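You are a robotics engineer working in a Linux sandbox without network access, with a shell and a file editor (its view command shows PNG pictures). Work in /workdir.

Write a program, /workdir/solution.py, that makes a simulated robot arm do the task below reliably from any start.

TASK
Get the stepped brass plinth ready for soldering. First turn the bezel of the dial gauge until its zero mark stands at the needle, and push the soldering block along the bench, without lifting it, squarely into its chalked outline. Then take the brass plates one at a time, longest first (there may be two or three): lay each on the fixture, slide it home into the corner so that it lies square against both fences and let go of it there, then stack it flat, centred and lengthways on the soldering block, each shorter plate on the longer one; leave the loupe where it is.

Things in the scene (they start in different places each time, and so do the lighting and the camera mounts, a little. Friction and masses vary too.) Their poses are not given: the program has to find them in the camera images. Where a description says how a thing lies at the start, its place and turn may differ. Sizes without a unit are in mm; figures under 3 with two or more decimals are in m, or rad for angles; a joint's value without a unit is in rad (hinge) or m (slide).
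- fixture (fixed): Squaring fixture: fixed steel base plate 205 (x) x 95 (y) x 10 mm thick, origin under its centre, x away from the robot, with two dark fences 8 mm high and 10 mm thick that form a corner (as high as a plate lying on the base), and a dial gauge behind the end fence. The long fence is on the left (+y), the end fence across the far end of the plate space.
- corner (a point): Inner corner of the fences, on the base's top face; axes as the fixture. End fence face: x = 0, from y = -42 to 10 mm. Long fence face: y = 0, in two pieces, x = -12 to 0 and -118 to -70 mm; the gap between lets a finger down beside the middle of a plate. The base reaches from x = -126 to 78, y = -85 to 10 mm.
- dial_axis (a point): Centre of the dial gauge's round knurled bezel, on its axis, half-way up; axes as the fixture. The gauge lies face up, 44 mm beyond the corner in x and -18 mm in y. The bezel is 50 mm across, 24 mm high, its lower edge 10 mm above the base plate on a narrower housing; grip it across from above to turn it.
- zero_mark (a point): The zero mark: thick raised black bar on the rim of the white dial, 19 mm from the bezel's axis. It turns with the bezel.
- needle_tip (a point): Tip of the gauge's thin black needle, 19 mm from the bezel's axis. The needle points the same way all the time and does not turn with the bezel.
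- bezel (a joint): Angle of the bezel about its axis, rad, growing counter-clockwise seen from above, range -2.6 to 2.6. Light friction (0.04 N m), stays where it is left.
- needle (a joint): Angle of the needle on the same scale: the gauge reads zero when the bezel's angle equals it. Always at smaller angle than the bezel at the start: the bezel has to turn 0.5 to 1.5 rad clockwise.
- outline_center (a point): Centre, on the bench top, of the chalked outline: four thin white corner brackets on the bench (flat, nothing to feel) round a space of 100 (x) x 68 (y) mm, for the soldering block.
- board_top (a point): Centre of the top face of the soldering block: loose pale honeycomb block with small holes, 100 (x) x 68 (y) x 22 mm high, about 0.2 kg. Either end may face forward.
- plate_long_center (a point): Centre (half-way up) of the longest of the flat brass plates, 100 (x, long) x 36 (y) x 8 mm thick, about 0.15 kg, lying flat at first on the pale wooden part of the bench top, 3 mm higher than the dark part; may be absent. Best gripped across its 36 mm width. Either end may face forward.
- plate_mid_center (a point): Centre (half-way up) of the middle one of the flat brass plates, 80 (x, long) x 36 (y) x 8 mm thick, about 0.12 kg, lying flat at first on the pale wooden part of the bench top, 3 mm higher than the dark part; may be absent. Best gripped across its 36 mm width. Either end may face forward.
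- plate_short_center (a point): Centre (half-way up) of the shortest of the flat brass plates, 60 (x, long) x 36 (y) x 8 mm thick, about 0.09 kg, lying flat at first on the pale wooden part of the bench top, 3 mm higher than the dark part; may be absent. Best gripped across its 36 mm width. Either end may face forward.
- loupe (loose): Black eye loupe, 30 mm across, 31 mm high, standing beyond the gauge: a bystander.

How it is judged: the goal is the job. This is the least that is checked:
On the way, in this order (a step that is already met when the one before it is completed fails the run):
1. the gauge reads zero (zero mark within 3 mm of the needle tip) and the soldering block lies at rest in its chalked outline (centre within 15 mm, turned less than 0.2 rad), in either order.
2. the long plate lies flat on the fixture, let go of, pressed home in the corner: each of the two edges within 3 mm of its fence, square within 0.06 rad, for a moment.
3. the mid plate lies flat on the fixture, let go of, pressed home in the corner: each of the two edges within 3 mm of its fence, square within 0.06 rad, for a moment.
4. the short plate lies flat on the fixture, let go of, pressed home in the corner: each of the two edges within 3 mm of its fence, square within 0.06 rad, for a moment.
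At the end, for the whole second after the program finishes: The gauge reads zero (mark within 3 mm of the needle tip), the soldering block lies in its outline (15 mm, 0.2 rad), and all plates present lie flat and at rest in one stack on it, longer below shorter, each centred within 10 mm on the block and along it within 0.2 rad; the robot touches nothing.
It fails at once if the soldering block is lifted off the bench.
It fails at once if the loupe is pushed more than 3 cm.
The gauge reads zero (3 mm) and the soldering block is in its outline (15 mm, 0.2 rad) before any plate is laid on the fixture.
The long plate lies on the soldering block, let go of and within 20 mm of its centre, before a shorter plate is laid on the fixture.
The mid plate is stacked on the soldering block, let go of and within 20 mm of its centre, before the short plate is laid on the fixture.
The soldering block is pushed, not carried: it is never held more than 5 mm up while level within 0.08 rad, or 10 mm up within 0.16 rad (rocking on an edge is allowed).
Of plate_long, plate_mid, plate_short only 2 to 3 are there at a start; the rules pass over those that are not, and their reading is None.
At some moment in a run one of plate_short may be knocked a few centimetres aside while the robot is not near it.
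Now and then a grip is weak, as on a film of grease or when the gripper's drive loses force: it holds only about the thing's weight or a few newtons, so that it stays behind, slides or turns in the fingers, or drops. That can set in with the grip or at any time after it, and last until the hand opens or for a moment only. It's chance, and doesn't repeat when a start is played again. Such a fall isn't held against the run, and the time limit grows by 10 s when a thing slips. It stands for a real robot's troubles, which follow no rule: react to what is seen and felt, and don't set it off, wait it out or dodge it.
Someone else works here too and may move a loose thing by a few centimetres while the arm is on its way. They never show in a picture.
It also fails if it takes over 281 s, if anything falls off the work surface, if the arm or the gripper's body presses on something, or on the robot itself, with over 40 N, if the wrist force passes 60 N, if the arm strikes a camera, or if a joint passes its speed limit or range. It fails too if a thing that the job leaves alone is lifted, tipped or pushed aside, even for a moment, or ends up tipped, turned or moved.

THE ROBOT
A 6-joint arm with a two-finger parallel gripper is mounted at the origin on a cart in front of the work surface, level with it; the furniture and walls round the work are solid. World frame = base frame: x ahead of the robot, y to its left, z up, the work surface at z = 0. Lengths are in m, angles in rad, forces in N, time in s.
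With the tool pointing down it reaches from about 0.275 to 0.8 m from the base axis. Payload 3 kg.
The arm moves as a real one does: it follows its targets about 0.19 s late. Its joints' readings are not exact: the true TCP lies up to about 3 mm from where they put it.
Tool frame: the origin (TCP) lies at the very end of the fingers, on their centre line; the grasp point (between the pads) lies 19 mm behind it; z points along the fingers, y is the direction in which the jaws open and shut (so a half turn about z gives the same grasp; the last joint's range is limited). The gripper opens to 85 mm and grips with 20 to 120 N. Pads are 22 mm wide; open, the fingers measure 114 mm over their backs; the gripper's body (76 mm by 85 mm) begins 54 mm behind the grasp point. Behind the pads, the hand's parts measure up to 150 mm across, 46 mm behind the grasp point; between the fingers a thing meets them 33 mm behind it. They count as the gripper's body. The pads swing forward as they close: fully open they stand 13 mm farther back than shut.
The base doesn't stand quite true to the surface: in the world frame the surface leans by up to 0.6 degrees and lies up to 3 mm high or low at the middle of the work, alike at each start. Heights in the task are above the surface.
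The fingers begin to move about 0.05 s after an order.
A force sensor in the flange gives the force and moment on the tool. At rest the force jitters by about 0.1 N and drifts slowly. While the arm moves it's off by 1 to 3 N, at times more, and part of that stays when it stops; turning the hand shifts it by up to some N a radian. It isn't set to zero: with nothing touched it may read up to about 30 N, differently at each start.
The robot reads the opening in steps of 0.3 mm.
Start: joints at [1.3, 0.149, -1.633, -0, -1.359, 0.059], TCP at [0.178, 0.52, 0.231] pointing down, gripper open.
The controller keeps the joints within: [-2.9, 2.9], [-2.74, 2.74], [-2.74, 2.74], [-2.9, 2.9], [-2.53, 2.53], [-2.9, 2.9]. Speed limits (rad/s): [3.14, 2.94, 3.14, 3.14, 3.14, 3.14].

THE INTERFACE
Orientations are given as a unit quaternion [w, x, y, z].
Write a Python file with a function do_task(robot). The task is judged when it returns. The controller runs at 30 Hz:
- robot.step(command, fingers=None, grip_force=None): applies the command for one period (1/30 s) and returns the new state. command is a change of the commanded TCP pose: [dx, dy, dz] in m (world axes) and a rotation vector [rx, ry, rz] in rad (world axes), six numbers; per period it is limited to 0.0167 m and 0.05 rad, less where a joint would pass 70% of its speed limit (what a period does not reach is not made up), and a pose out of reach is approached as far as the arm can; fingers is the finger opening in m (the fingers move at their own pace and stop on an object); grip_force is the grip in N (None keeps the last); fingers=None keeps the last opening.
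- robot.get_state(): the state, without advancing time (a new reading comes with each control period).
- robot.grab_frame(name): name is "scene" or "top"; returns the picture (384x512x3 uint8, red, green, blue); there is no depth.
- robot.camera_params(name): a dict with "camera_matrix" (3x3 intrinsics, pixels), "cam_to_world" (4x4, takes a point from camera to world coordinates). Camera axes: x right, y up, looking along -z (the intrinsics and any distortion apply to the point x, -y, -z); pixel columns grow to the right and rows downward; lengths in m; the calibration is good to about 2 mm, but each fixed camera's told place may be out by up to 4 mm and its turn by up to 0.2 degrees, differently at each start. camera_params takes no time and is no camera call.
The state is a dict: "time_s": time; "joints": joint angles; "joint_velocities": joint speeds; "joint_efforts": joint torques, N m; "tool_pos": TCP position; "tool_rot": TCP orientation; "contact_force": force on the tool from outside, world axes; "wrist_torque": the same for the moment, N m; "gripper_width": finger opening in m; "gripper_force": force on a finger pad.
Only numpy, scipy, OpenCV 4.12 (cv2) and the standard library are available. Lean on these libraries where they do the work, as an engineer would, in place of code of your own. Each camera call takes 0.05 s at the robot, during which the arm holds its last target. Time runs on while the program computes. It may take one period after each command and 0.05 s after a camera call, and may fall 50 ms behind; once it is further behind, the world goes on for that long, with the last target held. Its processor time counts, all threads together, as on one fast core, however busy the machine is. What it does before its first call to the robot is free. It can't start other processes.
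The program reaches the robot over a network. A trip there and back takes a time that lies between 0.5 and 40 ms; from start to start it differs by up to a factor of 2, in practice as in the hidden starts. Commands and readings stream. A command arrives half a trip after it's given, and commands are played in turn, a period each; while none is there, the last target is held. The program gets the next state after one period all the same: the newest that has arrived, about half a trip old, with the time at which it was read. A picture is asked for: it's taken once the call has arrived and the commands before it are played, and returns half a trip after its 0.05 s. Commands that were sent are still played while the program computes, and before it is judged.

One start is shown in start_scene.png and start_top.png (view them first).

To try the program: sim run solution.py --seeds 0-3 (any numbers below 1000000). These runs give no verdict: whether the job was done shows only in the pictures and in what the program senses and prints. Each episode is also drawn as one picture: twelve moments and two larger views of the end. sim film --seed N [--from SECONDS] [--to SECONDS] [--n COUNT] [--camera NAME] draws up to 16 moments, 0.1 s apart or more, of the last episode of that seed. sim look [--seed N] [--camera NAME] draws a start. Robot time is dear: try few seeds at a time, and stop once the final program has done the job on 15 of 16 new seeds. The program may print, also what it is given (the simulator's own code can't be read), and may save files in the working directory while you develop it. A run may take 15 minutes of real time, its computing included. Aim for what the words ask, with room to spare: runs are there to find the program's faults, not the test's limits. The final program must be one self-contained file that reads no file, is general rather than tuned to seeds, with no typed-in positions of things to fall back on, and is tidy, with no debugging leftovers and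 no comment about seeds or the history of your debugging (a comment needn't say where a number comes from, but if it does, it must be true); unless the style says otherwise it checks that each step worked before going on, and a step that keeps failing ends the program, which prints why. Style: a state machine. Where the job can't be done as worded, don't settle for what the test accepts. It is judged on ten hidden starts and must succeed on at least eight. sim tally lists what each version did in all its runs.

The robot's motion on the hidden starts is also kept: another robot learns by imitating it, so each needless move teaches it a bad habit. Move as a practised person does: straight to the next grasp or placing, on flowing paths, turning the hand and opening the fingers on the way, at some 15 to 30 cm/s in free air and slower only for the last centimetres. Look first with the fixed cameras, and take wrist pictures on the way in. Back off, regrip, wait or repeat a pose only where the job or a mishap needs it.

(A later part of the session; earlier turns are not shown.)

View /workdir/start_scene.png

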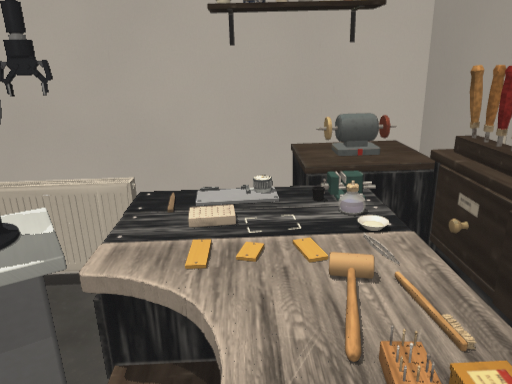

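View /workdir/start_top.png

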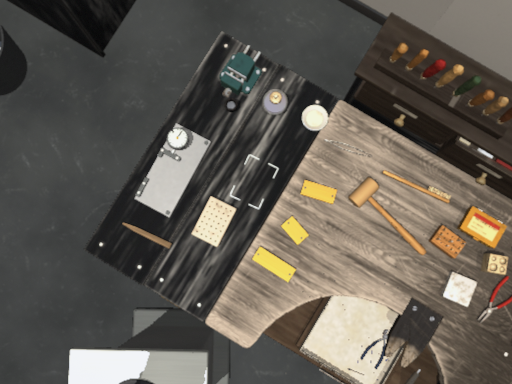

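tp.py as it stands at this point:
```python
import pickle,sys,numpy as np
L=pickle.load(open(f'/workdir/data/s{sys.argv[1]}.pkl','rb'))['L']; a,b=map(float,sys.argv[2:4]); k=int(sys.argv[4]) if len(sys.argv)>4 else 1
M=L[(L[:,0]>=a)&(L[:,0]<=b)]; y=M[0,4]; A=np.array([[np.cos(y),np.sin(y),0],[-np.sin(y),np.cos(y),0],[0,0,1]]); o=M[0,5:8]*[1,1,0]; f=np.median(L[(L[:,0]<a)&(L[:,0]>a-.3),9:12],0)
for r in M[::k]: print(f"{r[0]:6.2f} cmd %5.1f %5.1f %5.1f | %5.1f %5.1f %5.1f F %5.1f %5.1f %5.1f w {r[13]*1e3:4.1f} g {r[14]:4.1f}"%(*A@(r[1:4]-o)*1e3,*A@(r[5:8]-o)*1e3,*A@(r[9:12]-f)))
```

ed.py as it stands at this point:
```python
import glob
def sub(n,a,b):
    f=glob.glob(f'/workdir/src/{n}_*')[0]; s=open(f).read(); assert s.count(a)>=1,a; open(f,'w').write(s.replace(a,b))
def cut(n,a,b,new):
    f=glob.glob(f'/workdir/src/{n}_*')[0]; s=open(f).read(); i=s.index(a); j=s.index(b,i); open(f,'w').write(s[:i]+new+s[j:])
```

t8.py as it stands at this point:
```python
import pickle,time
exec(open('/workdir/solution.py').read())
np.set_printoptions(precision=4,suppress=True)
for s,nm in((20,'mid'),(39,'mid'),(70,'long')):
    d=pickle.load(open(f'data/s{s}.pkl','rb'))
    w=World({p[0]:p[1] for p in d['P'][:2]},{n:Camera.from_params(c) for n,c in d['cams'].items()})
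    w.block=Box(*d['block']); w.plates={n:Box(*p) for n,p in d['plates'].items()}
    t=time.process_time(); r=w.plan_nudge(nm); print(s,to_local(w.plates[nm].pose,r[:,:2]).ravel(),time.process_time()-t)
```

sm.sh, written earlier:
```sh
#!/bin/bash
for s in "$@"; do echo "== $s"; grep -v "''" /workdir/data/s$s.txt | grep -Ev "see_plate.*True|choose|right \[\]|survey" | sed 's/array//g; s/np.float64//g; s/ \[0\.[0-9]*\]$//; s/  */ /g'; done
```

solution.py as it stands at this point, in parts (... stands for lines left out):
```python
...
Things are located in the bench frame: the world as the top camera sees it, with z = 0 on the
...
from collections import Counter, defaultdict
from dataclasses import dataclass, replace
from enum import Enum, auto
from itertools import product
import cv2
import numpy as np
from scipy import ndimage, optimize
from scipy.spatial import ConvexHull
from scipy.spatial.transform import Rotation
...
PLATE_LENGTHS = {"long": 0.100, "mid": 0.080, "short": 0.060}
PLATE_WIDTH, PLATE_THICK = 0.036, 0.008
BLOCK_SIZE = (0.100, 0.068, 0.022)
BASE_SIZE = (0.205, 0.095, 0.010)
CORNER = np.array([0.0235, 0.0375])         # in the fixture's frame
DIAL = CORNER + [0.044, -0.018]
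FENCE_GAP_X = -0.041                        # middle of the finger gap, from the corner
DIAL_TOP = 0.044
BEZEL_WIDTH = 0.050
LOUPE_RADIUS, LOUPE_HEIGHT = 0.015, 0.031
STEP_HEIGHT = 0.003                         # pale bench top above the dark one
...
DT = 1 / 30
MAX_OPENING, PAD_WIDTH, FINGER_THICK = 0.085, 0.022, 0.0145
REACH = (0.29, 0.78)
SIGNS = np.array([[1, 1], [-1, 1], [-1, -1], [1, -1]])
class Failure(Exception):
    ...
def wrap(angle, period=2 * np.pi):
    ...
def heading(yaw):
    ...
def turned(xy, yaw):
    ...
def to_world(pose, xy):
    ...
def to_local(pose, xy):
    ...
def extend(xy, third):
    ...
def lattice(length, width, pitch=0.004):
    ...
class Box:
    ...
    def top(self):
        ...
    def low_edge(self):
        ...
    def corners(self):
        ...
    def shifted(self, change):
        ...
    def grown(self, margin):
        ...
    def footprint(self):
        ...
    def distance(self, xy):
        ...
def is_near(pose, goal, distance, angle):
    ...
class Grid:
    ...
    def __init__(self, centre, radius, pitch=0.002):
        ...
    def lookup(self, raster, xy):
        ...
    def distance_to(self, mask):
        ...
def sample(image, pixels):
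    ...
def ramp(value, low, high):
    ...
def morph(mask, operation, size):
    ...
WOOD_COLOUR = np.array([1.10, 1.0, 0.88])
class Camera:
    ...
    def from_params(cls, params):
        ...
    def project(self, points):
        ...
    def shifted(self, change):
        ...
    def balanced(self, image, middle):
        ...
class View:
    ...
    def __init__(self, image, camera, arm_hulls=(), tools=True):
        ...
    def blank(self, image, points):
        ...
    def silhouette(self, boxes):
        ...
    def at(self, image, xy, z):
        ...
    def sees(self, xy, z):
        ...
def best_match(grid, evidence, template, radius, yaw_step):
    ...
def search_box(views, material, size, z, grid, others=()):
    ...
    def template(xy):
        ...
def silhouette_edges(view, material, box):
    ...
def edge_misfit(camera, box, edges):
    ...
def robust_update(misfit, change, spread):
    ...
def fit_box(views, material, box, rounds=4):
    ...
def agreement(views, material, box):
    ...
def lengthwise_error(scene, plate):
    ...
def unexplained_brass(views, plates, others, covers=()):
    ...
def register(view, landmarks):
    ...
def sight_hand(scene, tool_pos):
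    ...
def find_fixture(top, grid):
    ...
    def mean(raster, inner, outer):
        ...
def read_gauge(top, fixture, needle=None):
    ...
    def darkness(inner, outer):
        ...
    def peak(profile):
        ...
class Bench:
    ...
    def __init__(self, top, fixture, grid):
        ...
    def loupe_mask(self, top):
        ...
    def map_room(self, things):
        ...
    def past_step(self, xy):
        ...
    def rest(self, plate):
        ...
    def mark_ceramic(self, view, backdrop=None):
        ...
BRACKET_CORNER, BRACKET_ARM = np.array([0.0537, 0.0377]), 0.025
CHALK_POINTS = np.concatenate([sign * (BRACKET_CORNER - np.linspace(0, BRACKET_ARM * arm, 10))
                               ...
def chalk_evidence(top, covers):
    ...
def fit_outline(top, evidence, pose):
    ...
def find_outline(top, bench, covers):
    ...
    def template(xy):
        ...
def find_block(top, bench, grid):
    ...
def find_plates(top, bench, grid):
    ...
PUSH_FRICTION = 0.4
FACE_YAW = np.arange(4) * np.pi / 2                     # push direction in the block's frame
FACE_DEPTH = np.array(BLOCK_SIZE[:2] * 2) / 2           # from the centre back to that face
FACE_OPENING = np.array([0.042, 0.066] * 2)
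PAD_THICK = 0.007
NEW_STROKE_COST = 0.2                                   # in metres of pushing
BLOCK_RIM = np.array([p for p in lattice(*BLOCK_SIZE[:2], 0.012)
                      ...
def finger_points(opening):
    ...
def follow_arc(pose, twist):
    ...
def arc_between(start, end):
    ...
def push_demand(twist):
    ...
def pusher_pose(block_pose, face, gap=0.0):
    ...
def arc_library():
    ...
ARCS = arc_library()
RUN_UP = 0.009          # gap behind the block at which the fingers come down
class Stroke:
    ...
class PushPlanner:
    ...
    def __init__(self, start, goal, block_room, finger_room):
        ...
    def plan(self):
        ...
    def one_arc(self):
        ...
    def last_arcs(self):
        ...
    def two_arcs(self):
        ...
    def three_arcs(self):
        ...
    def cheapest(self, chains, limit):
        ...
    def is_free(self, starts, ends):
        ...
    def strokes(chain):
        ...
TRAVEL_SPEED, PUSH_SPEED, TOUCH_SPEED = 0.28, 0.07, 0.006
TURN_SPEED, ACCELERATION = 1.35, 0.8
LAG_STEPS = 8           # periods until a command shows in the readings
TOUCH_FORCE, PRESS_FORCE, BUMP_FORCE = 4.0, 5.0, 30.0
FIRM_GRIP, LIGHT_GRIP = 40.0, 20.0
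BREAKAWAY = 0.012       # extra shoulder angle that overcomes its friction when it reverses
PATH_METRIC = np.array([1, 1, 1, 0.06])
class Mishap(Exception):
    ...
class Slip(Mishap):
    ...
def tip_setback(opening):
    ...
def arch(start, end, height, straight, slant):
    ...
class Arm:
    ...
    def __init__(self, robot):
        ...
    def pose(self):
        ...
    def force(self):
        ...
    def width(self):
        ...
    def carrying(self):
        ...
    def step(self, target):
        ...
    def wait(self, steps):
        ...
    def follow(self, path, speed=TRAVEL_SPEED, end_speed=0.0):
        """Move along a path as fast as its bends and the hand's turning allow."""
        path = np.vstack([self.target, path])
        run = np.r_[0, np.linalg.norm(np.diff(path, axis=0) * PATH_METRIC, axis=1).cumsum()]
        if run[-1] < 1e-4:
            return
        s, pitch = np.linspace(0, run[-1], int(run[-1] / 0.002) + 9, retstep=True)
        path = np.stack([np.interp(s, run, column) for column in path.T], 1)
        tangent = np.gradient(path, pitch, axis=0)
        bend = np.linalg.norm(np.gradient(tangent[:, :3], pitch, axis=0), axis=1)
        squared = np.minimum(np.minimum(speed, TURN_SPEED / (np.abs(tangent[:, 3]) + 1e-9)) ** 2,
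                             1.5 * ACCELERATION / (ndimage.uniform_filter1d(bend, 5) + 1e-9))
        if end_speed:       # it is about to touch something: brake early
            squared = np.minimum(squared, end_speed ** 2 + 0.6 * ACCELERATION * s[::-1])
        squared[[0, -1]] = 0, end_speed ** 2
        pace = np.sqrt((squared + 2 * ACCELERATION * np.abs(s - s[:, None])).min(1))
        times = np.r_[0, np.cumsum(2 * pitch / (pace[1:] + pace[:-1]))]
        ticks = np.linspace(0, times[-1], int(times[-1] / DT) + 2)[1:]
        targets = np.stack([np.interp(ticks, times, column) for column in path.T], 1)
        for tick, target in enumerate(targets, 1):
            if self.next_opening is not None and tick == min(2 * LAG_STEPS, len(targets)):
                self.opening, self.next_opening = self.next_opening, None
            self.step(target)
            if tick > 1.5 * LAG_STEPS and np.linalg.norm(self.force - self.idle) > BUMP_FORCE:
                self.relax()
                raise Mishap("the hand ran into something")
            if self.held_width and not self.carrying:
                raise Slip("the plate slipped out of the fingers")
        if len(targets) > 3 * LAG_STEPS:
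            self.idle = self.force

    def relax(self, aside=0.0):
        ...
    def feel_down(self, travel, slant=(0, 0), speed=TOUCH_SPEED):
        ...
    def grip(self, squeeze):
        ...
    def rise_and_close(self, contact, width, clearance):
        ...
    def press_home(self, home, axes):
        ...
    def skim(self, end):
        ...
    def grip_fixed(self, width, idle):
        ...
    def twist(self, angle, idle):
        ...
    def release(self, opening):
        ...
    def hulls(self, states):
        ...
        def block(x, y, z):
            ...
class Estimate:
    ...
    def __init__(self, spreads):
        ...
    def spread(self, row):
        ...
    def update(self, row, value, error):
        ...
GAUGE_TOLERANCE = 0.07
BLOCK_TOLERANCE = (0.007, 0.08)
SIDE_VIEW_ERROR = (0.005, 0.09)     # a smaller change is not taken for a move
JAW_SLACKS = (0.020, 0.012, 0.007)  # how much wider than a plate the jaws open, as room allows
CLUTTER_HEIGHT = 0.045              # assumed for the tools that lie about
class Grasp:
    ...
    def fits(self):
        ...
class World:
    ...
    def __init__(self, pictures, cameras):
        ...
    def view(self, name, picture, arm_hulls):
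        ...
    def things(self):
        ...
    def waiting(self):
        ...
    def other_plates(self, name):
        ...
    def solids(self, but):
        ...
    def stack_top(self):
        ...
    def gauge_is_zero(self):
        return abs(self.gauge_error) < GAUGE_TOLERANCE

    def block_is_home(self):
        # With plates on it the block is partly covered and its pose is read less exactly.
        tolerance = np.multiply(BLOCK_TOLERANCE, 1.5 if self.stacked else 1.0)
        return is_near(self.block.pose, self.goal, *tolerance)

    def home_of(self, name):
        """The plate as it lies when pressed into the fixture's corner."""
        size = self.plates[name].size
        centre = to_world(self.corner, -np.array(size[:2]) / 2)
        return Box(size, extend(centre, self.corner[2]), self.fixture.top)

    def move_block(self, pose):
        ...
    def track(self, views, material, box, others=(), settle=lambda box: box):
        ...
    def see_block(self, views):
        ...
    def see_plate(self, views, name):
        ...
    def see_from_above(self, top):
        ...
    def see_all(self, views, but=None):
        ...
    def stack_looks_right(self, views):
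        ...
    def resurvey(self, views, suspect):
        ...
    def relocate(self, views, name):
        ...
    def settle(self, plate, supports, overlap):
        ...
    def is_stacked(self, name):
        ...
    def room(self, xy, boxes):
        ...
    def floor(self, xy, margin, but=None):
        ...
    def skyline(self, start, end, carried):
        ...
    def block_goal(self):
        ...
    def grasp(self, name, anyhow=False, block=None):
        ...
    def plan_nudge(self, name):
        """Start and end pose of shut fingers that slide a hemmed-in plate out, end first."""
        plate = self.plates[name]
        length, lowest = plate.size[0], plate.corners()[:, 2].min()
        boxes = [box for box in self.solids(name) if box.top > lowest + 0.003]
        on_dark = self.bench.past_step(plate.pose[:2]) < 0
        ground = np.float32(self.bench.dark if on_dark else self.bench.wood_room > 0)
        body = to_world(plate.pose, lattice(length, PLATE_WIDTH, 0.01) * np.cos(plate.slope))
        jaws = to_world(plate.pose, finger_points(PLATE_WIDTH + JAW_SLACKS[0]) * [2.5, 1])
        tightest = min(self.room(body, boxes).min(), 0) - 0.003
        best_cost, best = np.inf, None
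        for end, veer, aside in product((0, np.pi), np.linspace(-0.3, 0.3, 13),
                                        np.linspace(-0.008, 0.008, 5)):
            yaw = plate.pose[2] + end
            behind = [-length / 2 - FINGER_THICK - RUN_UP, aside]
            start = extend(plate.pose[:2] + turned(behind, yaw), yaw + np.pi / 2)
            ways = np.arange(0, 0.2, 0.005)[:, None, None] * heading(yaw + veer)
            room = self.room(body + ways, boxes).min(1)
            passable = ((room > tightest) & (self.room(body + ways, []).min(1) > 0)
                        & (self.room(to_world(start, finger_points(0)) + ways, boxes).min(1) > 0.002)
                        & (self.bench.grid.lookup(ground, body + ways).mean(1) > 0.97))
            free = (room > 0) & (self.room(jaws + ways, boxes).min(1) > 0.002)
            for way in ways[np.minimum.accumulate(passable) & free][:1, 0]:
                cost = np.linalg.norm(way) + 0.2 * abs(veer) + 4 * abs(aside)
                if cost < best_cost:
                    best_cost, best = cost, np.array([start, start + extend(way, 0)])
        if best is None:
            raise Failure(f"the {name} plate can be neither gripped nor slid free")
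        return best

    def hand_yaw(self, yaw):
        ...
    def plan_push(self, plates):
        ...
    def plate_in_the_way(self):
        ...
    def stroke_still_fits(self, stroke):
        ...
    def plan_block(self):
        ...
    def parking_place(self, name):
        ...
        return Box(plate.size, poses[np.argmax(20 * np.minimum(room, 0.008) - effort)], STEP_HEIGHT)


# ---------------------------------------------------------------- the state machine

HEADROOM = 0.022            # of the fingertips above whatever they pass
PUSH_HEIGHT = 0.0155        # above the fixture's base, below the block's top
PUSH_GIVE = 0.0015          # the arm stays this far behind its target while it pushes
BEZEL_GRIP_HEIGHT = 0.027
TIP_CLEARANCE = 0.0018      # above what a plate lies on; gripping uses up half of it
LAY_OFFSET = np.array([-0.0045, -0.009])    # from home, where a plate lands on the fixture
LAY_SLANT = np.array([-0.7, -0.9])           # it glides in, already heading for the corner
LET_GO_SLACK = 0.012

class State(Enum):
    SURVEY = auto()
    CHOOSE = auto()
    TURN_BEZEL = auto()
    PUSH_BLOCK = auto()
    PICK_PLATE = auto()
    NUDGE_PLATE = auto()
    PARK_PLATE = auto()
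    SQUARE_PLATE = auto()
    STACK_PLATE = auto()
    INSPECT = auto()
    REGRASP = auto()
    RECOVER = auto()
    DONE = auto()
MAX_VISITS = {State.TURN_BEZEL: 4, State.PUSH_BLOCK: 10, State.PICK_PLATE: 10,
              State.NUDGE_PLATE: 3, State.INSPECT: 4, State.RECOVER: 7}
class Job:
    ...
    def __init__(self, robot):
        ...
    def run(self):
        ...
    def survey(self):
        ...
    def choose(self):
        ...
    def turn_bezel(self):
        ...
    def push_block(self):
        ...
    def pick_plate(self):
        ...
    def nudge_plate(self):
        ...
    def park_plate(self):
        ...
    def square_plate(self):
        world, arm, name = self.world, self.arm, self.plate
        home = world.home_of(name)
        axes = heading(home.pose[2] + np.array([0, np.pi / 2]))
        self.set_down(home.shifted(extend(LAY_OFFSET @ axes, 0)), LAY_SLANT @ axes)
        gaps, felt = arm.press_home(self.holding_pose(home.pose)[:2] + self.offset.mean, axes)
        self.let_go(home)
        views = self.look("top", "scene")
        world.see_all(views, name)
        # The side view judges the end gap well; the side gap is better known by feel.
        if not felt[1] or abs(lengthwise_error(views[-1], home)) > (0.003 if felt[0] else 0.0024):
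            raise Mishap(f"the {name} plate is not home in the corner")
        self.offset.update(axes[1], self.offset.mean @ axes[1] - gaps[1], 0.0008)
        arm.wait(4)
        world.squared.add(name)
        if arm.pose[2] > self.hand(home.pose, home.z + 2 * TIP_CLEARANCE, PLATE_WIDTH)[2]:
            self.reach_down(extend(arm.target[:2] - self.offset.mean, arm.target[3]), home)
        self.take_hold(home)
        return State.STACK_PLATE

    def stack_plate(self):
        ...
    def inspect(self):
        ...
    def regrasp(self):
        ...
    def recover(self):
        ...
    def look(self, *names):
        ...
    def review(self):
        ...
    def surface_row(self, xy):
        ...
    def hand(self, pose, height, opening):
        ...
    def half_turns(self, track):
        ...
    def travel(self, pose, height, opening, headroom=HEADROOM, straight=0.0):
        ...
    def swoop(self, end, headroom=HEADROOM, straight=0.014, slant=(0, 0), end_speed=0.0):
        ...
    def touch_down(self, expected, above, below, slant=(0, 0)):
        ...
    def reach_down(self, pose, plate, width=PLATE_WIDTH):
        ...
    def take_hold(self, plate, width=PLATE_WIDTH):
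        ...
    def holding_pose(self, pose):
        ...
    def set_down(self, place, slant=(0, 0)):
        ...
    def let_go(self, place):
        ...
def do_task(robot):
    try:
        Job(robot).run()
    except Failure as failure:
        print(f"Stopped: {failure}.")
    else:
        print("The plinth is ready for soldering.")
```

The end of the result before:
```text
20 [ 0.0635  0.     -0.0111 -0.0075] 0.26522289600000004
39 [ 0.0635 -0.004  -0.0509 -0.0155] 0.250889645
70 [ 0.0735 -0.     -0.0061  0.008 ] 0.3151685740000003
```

```bash
cd /workdir && sed -i 's/RECOVER\]=4/RECOVER]=6/' god.sh && ./god.sh 20,39,70; ./sm.sh 20 39 70 | grep -Ev "looks_right [01]$|see_block|read_gauge|sight"
```

```text
seed 20: ran (81.09 s, 1.99 s of it while the program computed)
  peaks (forces smoothed over 0.04 s; joint_speed as a share of its limit): {'wrist_N': 29.04, 'joint_speed': 0.54}; upsets: ['solder_board was moved 26 mm at 3.3 s']
  printed:
    SQUARE_PLATE: the plate slipped out of the fingers
    STACK_PLATE: the plate slipped out of the fingers
    SQUARE_PLATE: the plate slipped out of the fingers
    DONE
    TAG 96452
seed 39: ran (77.41 s, 2.22 s of it while the program computed)
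  peaks (forces smoothed over 0.04 s; joint_speed as a share of its limit): {'wrist_N': 25.76, 'joint_speed': 0.52}
  printed:
    SQUARE_PLATE: the plate slipped out of the fingers
    SQUARE_PLATE: the plate slipped out of the fingers
    STACK_PLATE: the plate slipped out of the fingers
    DONE
    TAG 46908
seed 70: ran (93.83 s, 2.89 s of it while the program computed)
  peaks (forces smoothed over 0.04 s; joint_speed as a share of its limit): {'wrist_N': 50.89, 'joint_speed': 0.55}; upsets: ['solder_board was moved 34 mm at 4.8 s']
  printed:
    SQUARE_PLATE: the plate slipped out of the fingers
    STACK_PLATE: the plate slipped out of the fingers
    SQUARE_PLATE: the mid plate is not home in the corner
    STACK_PLATE: the plate slipped out of the fingers
    DONE
    TAG 29635
seed 20 drawn, picture: /workdir/pics/film_55_20.png
seed 39 drawn, picture: /workdir/pics/film_55_39.png
seed 70 drawn, picture: /workdir/pics/film_55_70.png
3 run
== 20
7.49 plan_block (None, [(3, 123), (1, 31)])
9.06 plan_block (None, [(3, 89), (2, 53)])
12.62 plan_block (None, [(2, 52)])
19.78 take_hold (([34.7, 5.9, 0.6]), 39.9)
23.49 relocate ('long', Box(size=(0.1, 0.036, 0.008), pose=([ 0.458 , -0.1363, -0.393 ]), z=(0.0), slope=((-0.0), (-0.0))))
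28.50 take_hold (([34.7, 5.2, 1.1]), 39.9)
31.03 set_down 0.0
33.20 press_home (([ 0. , -0.1]), [np.True_, np.True_])
33.50 lengthwise_error -0.4
33.97 take_hold (([34.7, 4.4, 1.4]), 39.8)
37.80 relocate ('long', Box(size=(0.1, 0.036, 0.008), pose=([ 0.5548, -0.227 , -0.472 ]), z=(0.022), slope=((-0.0), (-0.0))))
41.57 take_hold (([34.7, -1.1, 0.6]), 39.9)
43.24 set_down -0.1
43.48 lengthwise_error -0.7
46.74 take_hold (([34.7, -1.2, 0.7]), 39.6)
49.14 set_down 2.4
51.44 press_home (([-0.9, -0.1]), [np.True_, np.True_])
51.74 lengthwise_error -0.2
52.21 take_hold (([34.4, -1.4, 3.4]), 39.8)
54.41 set_down 1.8
54.64 lengthwise_error -2.4
57.98 take_hold (([34.7, -2. , 0.6]), 39.9)
61.05 relocate ('short', Box(size=(0.06, 0.036, 0.008), pose=([ 0.6038, -0.18 , 1.0493]), z=(0.006739), slope=((0.22704546884374394), (0.0))))
65.58 take_hold (([34.4, -9.7, 8.4]), 39.0)
68.75 set_down -0.6
71.35 take_hold (([34.7, -2.9, 0.7]), 39.9)
74.18 set_down 0.4
75.62 press_home (([2. , 0.1]), [np.True_, np.True_])
75.92 lengthwise_error -0.0
76.38 take_hold (([34.7, -6.2, -0. ]), 40.1)
78.82 set_down -0.5
79.05 lengthwise_error -0.6
== 39
7.96 plan_block (None, [(2, 17), (0, 120)])
10.91 plan_block (None, [(0, 118)])
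18.43 take_hold (([34.7, -1. , 0.7]), 39.9)
22.19 relocate ('mid', Box(size=(0.08, 0.036, 0.008), pose=([ 0.5576, -0.1107, -0.6727]), z=(0.0065), slope=((-0.02770690787622039), (0.30409244038834915))))
31.80 relocate ('mid', Box(size=(0.08, 0.036, 0.008), pose=([ 0.4694, -0.0538, -0.5995]), z=(0.005125), slope=((0.128477399643134), (0.0))))
35.74 take_hold (([34.4, 0.1, 6.8]), 38.9)
38.94 set_down -0.6
41.67 take_hold (([34.7, -1.2, 0.5]), 39.5)
44.85 relocate ('mid', Box(size=(0.08, 0.036, 0.008), pose=([ 0.4779, -0.1546, -0.6861]), z=(0.0), slope=((-0.0), (-0.0))))
48.49 take_hold (([34.7, -1. , 0.5]), 39.8)
50.76 set_down 0.1
52.92 press_home (([ 0., -1.]), [np.True_, np.True_])
53.24 lengthwise_error 0.7
53.71 take_hold (([34.7, -2.2, 0.7]), 40.1)
56.18 set_down 0.4
56.42 lengthwise_error 1.9
59.96 take_hold (([34.7, -2.2, 0.4]), 39.9)
62.92 set_down -0.1
65.16 press_home (([-5.5, -0.6]), [np.False_, np.True_])
65.48 lengthwise_error 1.1
65.95 take_hold (([34.7, 1.6, -0.8]), 40.2)
69.51 relocate ('short', Box(size=(0.06, 0.036, 0.008), pose=([ 0.5887, -0.1837, -0.2818]), z=(0.0), slope=((-0.0), (-0.0))))
73.08 take_hold (([34.7, -0.7, 0.5]), 39.9)
75.10 set_down -0.1
75.35 lengthwise_error 0.9
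== 70
7.73 plan_block (None, [(3, 158)])
9.45 plan_block (None, [(3, 182)])
18.43 take_hold (([34.7, 5.4, 0.8]), 39.7)
22.23 relocate ('long', Box(size=(0.1, 0.036, 0.008), pose=([ 0.5687, -0.0889, -0.4756]), z=(0.01), slope=((-0.0), (-0.0))))
25.89 take_hold (([34.7, 5.1, 0.5]), 39.9)
27.59 set_down 0.0
29.93 press_home (([-1.5, -1.3]), [np.True_, np.True_])
30.25 lengthwise_error 2.1
30.72 take_hold (([34.7, 5.1, 0.6]), 40.1)
34.49 relocate ('long', Box(size=(0.1, 0.036, 0.008), pose=([ 0.5826, -0.2032, -0.5184]), z=(0.0), slope=((-0.0), (-0.0))))
43.63 relocate ('long', Box(size=(0.1, 0.036, 0.008), pose=([ 0.5275, -0.1712, -0.5111]), z=(0.0), slope=((-0.0), (-0.0))))
46.96 take_hold (([34.7, -0.8, 0.6]), 39.9)
49.04 set_down 0.1
49.29 lengthwise_error 1.4
52.70 take_hold (([34.7, -0.9, 0.6]), 39.5)
55.13 set_down 6.9
58.27 press_home (([-5.6, -4.2]), [np.False_, np.False_])
60.42 relocate ('mid', Box(size=(0.08, 0.036, 0.008), pose=([ 0.5848, -0.0889, -0.4749]), z=(0.01), slope=((-0.0), (-0.0))))
63.55 take_hold (([34.7, -0.8, 0.6]), 39.9)
65.75 set_down -0.4
68.12 press_home (([-6. , -0.5]), [np.False_, np.True_])
68.44 lengthwise_error 2.4
68.91 take_hold (([34.7, 3.8, -0.3]), 40.5)
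72.43 relocate ('mid', Box(size=(0.08, 0.036, 0.008), pose=([ 0.5781, -0.1965, -0.2641]), z=(0.0), slope=((-0.0), (-0.0))))
77.57 take_hold (([34.7, 8.4, 2. ]), 38.1)
79.58 set_down 0.2
79.83 lengthwise_error 0.6
83.29 take_hold (([34.7, -2.2, 0.7]), 39.9)
86.62 set_down -0.1
88.26 press_home (([ 0.5, -0.4]), [np.True_, np.True_])
88.58 lengthwise_error 2.7
89.05 take_hold (([34.7, -4.1, 0.2]), 40.7)
91.57 set_down -0.4
91.81 lengthwise_error 1.9
```

```bash
cd /workdir; python3 - <<'E'
import pickle,numpy as np
from scipy.signal import find_peaks
for s in (70,):
    L=pickle.load(open(f'/workdir/data/s{s}.pkl','rb'))['L']; f=L[:,9:12]-np.median(L[:,9:12],0); n=np.linalg.norm(f,axis=1)
    p,_=find_peaks(n,height=25,distance=15); print(s,[(float(round(L[i,0],1)),np.round(f[i]).astype(int).tolist()) for i in p])
E
python3 tp.py 39 62.8 65.3 3; echo; python3 tp.py 70 65.6 68.2 3; echo;  python3 tp.py 70 76.2 77.9 2
```

```text
70 [(30.0, [-18, -15, 12]), (55.1, [-31, -25, 51])]
 62.83 cmd   0.7   0.8  10.4 |   0.0   0.0  12.1 F  -0.3   0.4   0.4 w 34.7 g 34.4
 62.92 cmd   0.9   1.1  11.8 |   0.4   0.3  11.7 F  -1.5  -1.8   4.2 w 34.7 g 34.6
 63.02 cmd   1.5   1.5  11.8 |   0.8   0.7  11.5 F  -1.2  -1.0   1.9 w 34.7 g 34.3
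 63.12 cmd   2.1   2.0  11.6 |   1.3   1.4  11.8 F  -0.7  -0.5  -0.3 w 34.7 g 34.1
 63.23 cmd   2.7   2.4  11.5 |   2.1   2.1  12.1 F   0.1  -0.2  -1.0 w 34.7 g 34.1
 63.33 cmd   3.3   2.9  11.5 |   2.9   2.7  12.1 F  -0.7   0.5  -0.0 w 34.7 g 34.1
 63.42 cmd   3.9   3.3  11.4 |   3.7   3.2  12.1 F  -0.4   0.2  -0.1 w 34.7 g 34.1
 63.52 cmd   4.5   3.8  11.4 |   4.4   3.7  12.0 F  -0.2  -0.4  -0.0 w 34.7 g 34.1
 63.62 cmd   5.1   4.2  11.4 |   4.4   3.7  12.0 F  -0.4  -0.1  -0.5 w 34.7 g 34.1
 63.73 cmd   5.7   4.7  11.4 |   4.9   4.1  12.0 F   0.2  -0.7  -0.6 w 34.7 g 34.1
 63.83 cmd   6.3   5.1  11.4 |   5.3   4.5  12.0 F  -0.1  -0.4  -0.1 w 34.7 g 34.1
 63.92 cmd   6.9   5.6  11.4 |   5.8   4.9  12.0 F  -1.9  -1.6   0.6 w 34.7 g 34.1
 64.03 cmd   7.5   6.0  11.4 |   6.0   5.1  11.8 F  -1.9  -1.4   1.4 w 34.7 g 34.0
 64.12 cmd   8.1   6.5  11.4 |   6.6   5.5  11.8 F  -1.5  -1.4   1.0 w 34.7 g 33.7
 64.22 cmd   8.7   6.5  11.4 |   7.3   6.0  11.8 F  -2.0  -1.8   0.8 w 34.7 g 33.4
 64.33 cmd   9.3   6.5  11.4 |   8.0   6.4  11.9 F  -1.6  -1.6   0.8 w 34.7 g 33.2
 64.42 cmd   9.5   6.9  11.4 |   8.6   6.7  12.0 F  -1.6  -1.8   1.2 w 34.7 g 33.1
 64.53 cmd   9.5   7.5  11.4 |   9.0   7.0  12.0 F  -1.8  -2.3   1.1 w 34.7 g 33.1
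 64.62 cmd   9.5   8.1  11.4 |   9.4   7.2  12.0 F  -1.9  -2.2   0.8 w 34.7 g 33.1
 64.72 cmd   9.5   8.7  11.4 |   9.6   7.3  12.0 F  -1.8  -1.6   1.3 w 34.7 g 33.1
 64.83 cmd   9.5   9.3  11.4 |   9.8   7.6  12.0 F  -2.1  -1.6   0.4 w 34.7 g 33.1
 64.92 cmd   9.5   9.9  11.4 |   9.8   8.8  12.1 F   0.1  -1.0  -0.7 w 34.7 g 33.0
 65.03 cmd   9.5  10.5  11.4 |   9.7   9.0  12.0 F   0.5  -6.4   1.0 w 34.7 g 33.1
 65.12 cmd   8.7   8.1  11.1 |   9.7   9.1  12.0 F   0.5  -8.3   2.0 w 34.7 g 33.3
 65.22 cmd   8.7   8.1  11.1 |   9.6   9.1  12.0 F   0.4  -8.3   2.5 w 34.7 g 33.3

 65.62 cmd   0.6   0.9  10.1 |   0.0   0.0  11.8 F  -1.0  -2.8   4.2 w 34.7 g 36.3
 65.72 cmd   1.0   1.3   9.6 |   0.4   0.3  11.5 F  -0.6  -2.6   4.7 w 34.7 g 36.9
 65.82 cmd   1.4   1.6  11.5 |   0.7   0.6  11.1 F  -1.2  -3.5   4.6 w 34.7 g 36.6
 65.92 cmd   2.0   2.1  11.4 |   0.9   1.7  11.2 F   0.2  -0.3   0.2 w 34.7 g 36.2
 66.02 cmd   2.6   2.5  11.3 |   1.5   2.6  11.5 F  -0.1  -0.1  -0.0 w 34.7 g 36.2
 66.12 cmd   3.2   3.0  11.2 |   2.4   3.2  11.7 F  -0.2  -0.5   0.8 w 34.7 g 36.2
 66.22 cmd   3.8   3.4  11.2 |   3.2   3.6  11.7 F  -0.1  -0.2   0.7 w 34.7 g 36.2
 66.32 cmd   4.4   3.9  11.1 |   4.1   4.1  11.6 F   0.3  -0.2   0.7 w 34.7 g 36.2
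 66.42 cmd   5.0   4.3  11.1 |   4.7   4.5  11.6 F  -0.2  -0.5   0.4 w 34.7 g 36.2
 66.52 cmd   5.6   4.8  11.1 |   4.7   4.7  11.6 F   0.2  -0.6   0.6 w 34.7 g 36.2
 66.62 cmd   6.2   5.2  11.1 |   5.1   5.1  11.6 F   0.4  -0.1   0.3 w 34.7 g 36.2
 66.72 cmd   6.8   5.5  11.1 |   5.6   5.5  11.6 F   0.5   0.2   0.5 w 34.7 g 36.2
 66.82 cmd   7.4   5.5  11.1 |   5.8   5.7  11.5 F  -1.2  -0.8   1.5 w 34.7 g 36.1
 66.92 cmd   8.0   5.5  11.1 |   6.3   5.9  11.5 F  -2.0  -1.2   1.9 w 34.7 g 35.8
 67.02 cmd   8.6   5.5  11.1 |   6.9   6.1  11.5 F  -1.6  -1.3   1.5 w 34.7 g 35.6
 67.12 cmd   9.2   5.5  11.1 |   7.5   6.3  11.5 F  -1.8  -1.2   1.2 w 34.7 g 35.4
 67.22 cmd   9.6   5.7  11.1 |   8.2   6.5  11.6 F  -0.8  -2.7   2.0 w 34.7 g 35.2
 67.32 cmd   9.6   6.3  11.1 |   8.8   6.7  11.6 F  -1.3  -2.8   2.2 w 34.7 g 35.2
 67.42 cmd   9.6   6.9  11.1 |   9.1   6.8  11.6 F  -1.5  -3.2   2.5 w 34.7 g 35.2
 67.52 cmd   9.6   7.5  11.1 |   9.5   6.8  11.6 F  -1.5   0.2   1.8 w 34.7 g 35.1
 67.62 cmd   9.6   8.1  11.1 |   9.7   6.8  11.7 F  -1.5  -0.6   1.9 w 34.7 g 35.1
 67.72 cmd   9.6   8.7  11.1 |   9.9   7.0  11.7 F  -2.1  -3.1   2.2 w 34.7 g 35.1
 67.82 cmd   9.6   9.3  11.1 |   9.9   7.7  11.7 F  -1.4  -2.4   2.4 w 34.7 g 35.1
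 67.92 cmd   9.6   9.9  11.1 |   9.9   8.7  11.7 F  -0.8  -2.1   2.2 w 34.7 g 35.0
 68.02 cmd   9.6  10.5  11.1 |   9.8   8.8  11.7 F   1.4  -7.5   1.2 w 34.7 g 35.0
 68.12 cmd   8.8   7.8  10.8 |   9.8   8.8  11.7 F   0.9  -7.2   1.7 w 34.7 g 36.4

 76.20 cmd   0.0  -0.3   0.8 |   0.0   0.0   2.5 F  -0.7   0.3   0.2 w 43.0 g  0.0
 76.27 cmd   0.0  -0.3   0.4 |  -0.0  -0.0   2.1 F  -0.5   0.6   0.3 w 43.0 g  0.0
 76.33 cmd   0.0  -0.3   0.0 |   0.0   0.0   1.7 F  -0.6   0.2   0.3 w 43.0 g  0.0
 76.40 cmd   0.0  -0.3  -0.4 |   0.0   0.0   1.3 F  -0.6   0.2  -0.0 w 43.0 g  0.0
 76.47 cmd   0.0  -0.3  -0.8 |   0.0   0.0   1.0 F  -1.0   0.6  -0.0 w 43.0 g  0.0
 76.53 cmd   0.0  -0.3  -1.2 |   0.0  -0.0   0.6 F  -0.4   0.2   0.4 w 43.0 g  0.0
 76.60 cmd   0.0  -0.3  -1.6 |   0.0  -0.0   0.2 F  -0.5   0.1   0.1 w 43.0 g  0.1
 76.67 cmd   0.0  -0.3  10.2 |   0.0  -0.0   0.1 F  -1.8   0.1   9.1 w 43.0 g  4.5
 76.73 cmd   0.0  -0.3   7.5 |   0.0  -0.0   0.1 F  -2.1   0.2   9.6 w 43.0 g  4.7
 76.80 cmd   0.0  -0.3   5.8 |   0.0  -0.0   0.1 F  -1.8   0.2   9.3 w 43.0 g  4.7
 76.87 cmd   0.0  -0.3   4.7 |  -0.0  -0.0   0.1 F   2.0  -0.2   8.0 w 43.0 g  3.8
 76.93 cmd   0.0  -0.3   4.0 |  -0.0  -0.0   0.1 F   2.3   0.4   7.6 w 43.0 g  3.7
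 77.00 cmd   0.0  -0.3   3.6 |  -0.0  -0.0   0.1 F   2.2   0.0   7.5 w 43.0 g  3.7
 77.07 cmd   0.0  -0.3   3.3 |  -0.0  -0.0   0.1 F   2.0   0.2   7.4 w 43.0 g  3.7
 77.13 cmd   0.0  -0.3   3.1 |  -0.0  -0.0   0.1 F   2.2   0.2   7.5 w 43.0 g  3.7
 77.20 cmd   0.0  -0.3  14.0 |  -0.0  -0.0   0.1 F   2.3   0.1   7.7 w 43.0 g  3.7
 77.27 cmd   0.0  -0.3   9.9 |  -0.0  -0.0   0.1 F   2.2   0.2   7.5 w 43.0 g  3.7
 77.33 cmd   0.0  -0.3   7.3 |  -0.6  -0.0   0.8 F  -0.4  -0.3  -0.0 w 43.0 g  0.0
 77.40 cmd   0.0  -0.3   2.8 |  -1.9   0.0   2.4 F  -1.1  -0.5   0.5 w 43.0 g  0.0
 77.47 cmd   0.0  -0.3   2.8 |  -1.7   0.0   3.7 F   0.0  -0.1   0.1 w 39.0 g  0.0
 77.53 cmd   0.0  -0.3   2.8 |  -1.6  -0.0   3.9 F  -5.0  -0.8  16.9 w 34.7 g 38.0
 77.60 cmd   0.0  -0.3   3.6 |  -1.6  -0.0   3.9 F  -5.4  -1.4  17.6 w 34.7 g 38.1
 77.67 cmd   0.0  -0.3   6.5 |  -1.7  -0.0   3.9 F  -5.1  -0.9  17.6 w 34.7 g 38.1
 77.73 cmd   0.0  -0.3  13.1 |  -1.6  -0.0   3.9 F  -5.3  -1.0  17.6 w 34.7 g 38.1
 77.80 cmd  -0.1  -0.8  22.9 |  -1.5  -0.0   4.1 F  -0.9  -0.2  -2.3 w 34.4 g 40.0
 77.87 cmd  -0.5  -4.1  35.2 |  -1.2   0.0   6.0 F  -0.6   0.5  -2.4 w 34.4 g 39.9
```

```bash
cd /workdir && python3 - <<'E'
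from ed import *
sub(4,'''            if self.held_width and not self.carrying:
''','''            if self.held_width and not self.carrying:
                sinking = np.clip(self.pose[2] - target[2], 0, 0.016)
                self.step(target + [0, 0, sinking, 0])      # so as not to come down on top of it
''')
sub(6,'''        if not felt[1] or abs(lengthwise_error(views[-1], home)) > (0.003 if felt[0] else 0.0024):''','''        end_gap = -lengthwise_error(views[-1], home)
        if not (felt[1] and -0.004 < end_gap < (0.003 if felt[0] else 0.0024)):''')
E
cat src/*.py > solution.py; awk 'length>100{print FILENAME":"FNR": "$0}' src/*.py; python3 -m pyflakes solution.py 2>&1 | head; python3 - <<'E'
import ast,re,collections
s=open('/workdir/solution.py').read(); t=ast.parse(s)
c=collections.Counter(re.findall(r'\w+',s))
for n in ast.walk(t):
    if isinstance(n,(ast.FunctionDef,ast.ClassDef)) and c[n.name]<2: print('unused def',n.name)
    if isinstance(n,ast.Name) and isinstance(n.ctx,ast.Store) and c[n.id]<2: print('unused name',n.id)
    if isinstance(n,ast.Attribute) and isinstance(n.ctx,ast.Store) and c[n.attr]<2: print('unused attr',n.attr)
    if isinstance(n,ast.alias) and c[n.asname or n.name]<2: print('unused import',n.name)
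    if isinstance(n,ast.FunctionDef):
        loads={x.id for x in ast.walk(n) if isinstance(x,ast.Name) and isinstance(x.ctx,ast.Load)}
        for a in [a.arg for a in n.args.args]+[x.id for x in ast.walk(n) if isinstance(x,ast.Name) and isinstance(x.ctx,ast.Store)]:
            if a not in loads and a not in('_','self'): print('unused in',n.name,a)
E
grep -n -i "seed\|debug\|todo" solution.py
```

```text
src/2_vision.py:39:         self.red, self.green, self.blue = map(np.multiply, cv2.split(image), np.float32(camera.gains)[:, None])
src/2_vision.py:389:     raster = np.where(bench.dark & (bench.clutter_gap > 0.01) & (bench.past_step(bench.grid.xy) < -0.004),
src/3_push.py:144:         return ((self.block_room(to_world(poses[:, :, None], BLOCK_RIM)) > self.least_room).all((1, 2))
src/4_arm.py:184:                 speed = [np.clip(1 - push[0] / PRESS_FORCE, -0.7, 0.5), 1 + ramp(gap[1], 0.002, 0.007)]
src/4_arm.py:219:                 goal = self.target + way * ((self.pose - self.target) @ way + (self.width - width) / 2)
src/4_arm.py:221:                 for boost in 0.5 * BREAKAWAY * np.linalg.norm(goal[:2]) * 0.7 ** np.arange(LAG_STEPS):
src/5_world.py:58:             self.tools[name] = morph(morph(view.yellow > 0.2, cv2.MORPH_OPEN, 3), cv2.MORPH_DILATE, 3)
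src/5_world.py:111:             moved = search_box(views, material, box.size, box.z, Grid(box.pose[:2], 0.12, 0.003), others)
src/5_world.py:243:         return max(self.floor(way, 0.065, carried), CLUTTER_HEIGHT * (self.room(way, []).min() < 0.065))
src/5_world.py:296:                         & (self.room(to_world(start, finger_points(0)) + ways, boxes).min(1) > 0.002)
src/5_world.py:318:         on_dark = self.bench.grid.lookup(self.bench.dark.astype(np.float32), grid.xy - 0.02 * self.bench.normal)
src/5_world.py:331:         gaps = {name: self.plates[first].distance(self.plates[name].footprint()).min() for name in later}
src/6_job.py:304:         self.surface.update(row, row @ self.surface.mean + contact[2] - expected[2] + (high - low) / 2,
unused def do_task
unused def survey
unused def choose
unused def turn_bezel
unused def push_block
unused def pick_plate
unused def nudge_plate
unused def park_plate
unused def square_plate
unused def stack_plate
unused def inspect
unused def regrasp
unused def recover
```

```bash
cd /workdir && python3 - <<'E'
from ed import *
sub(2,"        self.red, self.green, self.blue = map(np.multiply, cv2.split(image), np.float32(camera.gains)[:, None])",
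"        gains = np.float32(camera.gains)[:, None]\n        self.red, self.green, self.blue = map(np.multiply, cv2.split(image), gains)")
sub(2,'''    raster = np.where(bench.dark & (bench.clutter_gap > 0.01) & (bench.past_step(bench.grid.xy) < -0.004),
                      top.at(evidence, bench.grid.xy, 0), np.float32(-0.2))''','''    clear = bench.dark & (bench.clutter_gap > 0.01) & (bench.past_step(bench.grid.xy) < -0.004)
    raster = np.where(clear, top.at(evidence, bench.grid.xy, 0), np.float32(-0.2))''')
sub(3,'''        return ((self.block_room(to_world(poses[:, :, None], BLOCK_RIM)) > self.least_room).all((1, 2))
                & (self.finger_room(to_world(hands[:, :, None], fingers)) > 0.004).all((1, 2)))''','''        block_room = self.block_room(to_world(poses[:, :, None], BLOCK_RIM))
        finger_room = self.finger_room(to_world(hands[:, :, None], fingers))
        return (block_room > self.least_room).all((1, 2)) & (finger_room > 0.004).all((1, 2))''')
sub(4,"speed = [np.clip(1 - push[0] / PRESS_FORCE, -0.7, 0.5), 1 +","speed = [np.clip(1 - push[0] / PRESS_FORCE, -0.7, 0.5),\n                         1 +")
sub(4,'''                goal = self.target + way * ((self.pose - self.target) @ way + (self.width - width) / 2)
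''','''                shift = (self.pose - self.target) @ way + (self.width - width) / 2
                goal = self.target + way * shift
                boost = 0.5 * BREAKAWAY * np.linalg.norm(goal[:2])
''')
sub(4,'''                for boost in 0.5 * BREAKAWAY * np.linalg.norm(goal[:2]) * 0.7 ** np.arange(LAG_STEPS):
                    self.step(goal + way * boost)''','''                for tick in range(LAG_STEPS):
                    self.step(goal + way * boost * 0.7 ** tick)''')
sub(5,"            self.tools[name] = morph(morph(view.yellow > 0.2, cv2.MORPH_OPEN, 3), cv2.MORPH_DILATE, 3)",
"            yellowish = morph(view.yellow > 0.2, cv2.MORPH_OPEN, 3)\n            self.tools[name] = morph(yellowish, cv2.MORPH_DILATE, 3)")
sub(5,"            moved = search_box(views, material, box.size, box.z, Grid(box.pose[:2], 0.12, 0.003), others)",
"            around = Grid(box.pose[:2], 0.12, 0.003)\n            moved = search_box(views, material, box.size, box.z, around, others)")
sub(5,"        return max(self.floor(way, 0.065, carried), CLUTTER_HEIGHT * (self.room(way, []).min() < 0.065))",
"        cluttered = self.room(way, []).min() < 0.065\n        return max(self.floor(way, 0.065, carried), CLUTTER_HEIGHT * cluttered)")
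sub(5,'''            room = self.room(body + ways, boxes).min(1)
''','''            fingers = to_world(start, finger_points(0))
            room = self.room(body + ways, boxes).min(1)
''')
sub(5,"self.room(to_world(start, finger_points(0)) + ways, boxes)","self.room(fingers + ways, boxes)")
sub(5,"self.bench.grid.lookup(self.bench.dark.astype(np.float32), grid.xy - 0.02","self.bench.grid.lookup(np.float32(self.bench.dark),\n                                         grid.xy - 0.02")
sub(5,".footprint()).min() for name in later}",".footprint()).min()\n                for name in later}")
sub(6,'''        self.surface.update(row, row @ self.surface.mean + contact[2] - expected[2] + (high - low) / 2,
                            0.0004 + (high - low) / 2)''','''        off_level = contact[2] - expected[2] + (high - low) / 2
        self.surface.update(row, row @ self.surface.mean + off_level, 0.0004 + (high - low) / 2)''')
sub(6,"# the arm stays this far behind its target while it pushes","# follow-through, without which the block stops a little short")
sub(6,'''    try:
        Job(robot).run()''','''    job = Job(robot)
    try:
        job.run()''')
sub(6,'''        print("The plinth is ready for soldering.")''','''        print(f"The plinth is ready for soldering: {job.world.summary()}.")''')
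sub(5,'''    def home_of(self''','''    def summary(self):
        off = self.block.pose - self.outline
        return (f"gauge {abs(self.gauge_error):.2f} rad from zero, block "
                f"{1000 * np.linalg.norm(off[:2]):.0f} mm and {abs(wrap(off[2], np.pi)):.2f} rad "
                f"from its outline, stacked {', '.join(self.stacked)}")

    def home_of(self''')
E
cat src/*.py > solution.py; awk 'length>100' solution.py; python3 t8.py; python3 t6.py | head -3; sim run solution.py --seeds 100-103 | tee final1.txt
```

```text
20 61.2 [ 0.6038 -0.18    1.0493] 0.006739 [0.227 0.   ] 0.45s 0 next 0 True [ 0.6038 -0.18    1.0493]
55 55.0 [ 0.5634 -0.2249 -0.5033] 0.038 [-0. -0.] 0.42s 2 next 125 False [ 0.5634 -0.2249 -0.5033]
55 58.55 [ 0.616  -0.2301 -0.5054] 0.017984 [-0.0488 -0.4213] 0.44s 0 next 0 True [ 0.616  -0.2301 -0.5054]
seed 100: ran (52.47 s, 0.65 s of it while the program computed)
  peaks (forces smoothed over 0.04 s; joint_speed as a share of its limit): {'wrist_N': 28.75, 'joint_speed': 0.33}; upsets: ['plate_short knocked at 19.3 s']
  printed:
    STACK_PLATE: the plate slipped out of the fingers
    The plinth is ready for soldering: gauge 0.02 rad from zero, block 1 mm and 0.01 rad from its outline, stacked long, mid, short.
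seed 101: ran (53.03 s, 0.64 s of it while the program computed)
  peaks (forces smoothed over 0.04 s; joint_speed as a share of its limit): {'wrist_N': 28.71, 'joint_speed': 0.48}; upsets: ['plate_short knocked at 32.3 s']
  printed:
    The plinth is ready for soldering: gauge 0.01 rad from zero, block 2 mm and 0.02 rad from its outline, stacked long, mid, short.
seed 102: ran (38.67 s, 0.76 s of it while the program computed)
  peaks (forces smoothed over 0.04 s; joint_speed as a share of its limit): {'wrist_N': 26.28, 'joint_speed': 0.34}; upsets: ['solder_board was moved 26 mm at 3.5 s']
  printed:
    The plinth is ready for soldering: gauge 0.02 rad from zero, block 2 mm and 0.03 rad from its outline, stacked mid, short.
seed 103: ran (2.08 s, 0.62 s of it while the program computed)
  peaks (forces smoothed over 0.04 s; joint_speed as a share of its limit): {'wrist_N': 0.04, 'joint_speed': 0.0}
  printed:
    Stopped: something that cannot be moved stands in the block's outline.
seed 100 drawn, picture: /workdir/pics/film_59_100.png
seed 101 drawn, picture: /workdir/pics/film_59_101.png
seed 102 drawn, picture: /workdir/pics/film_59_102.png
4 run
Traceback (most recent call last):
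  File "/workdir/t8.py", line 8, in <module>
    t=time.process_time(); r=w.plan_nudge(nm); print(s,to_local(w.plates[nm].pose,r[:,:2]).ravel(),time.process_time()-t)
                             ~~~~~~~~~~~~^^^^
  File "<string>", line 1343, in plan_nudge
Failure: the mid plate can be neither gripped nor slid free
```

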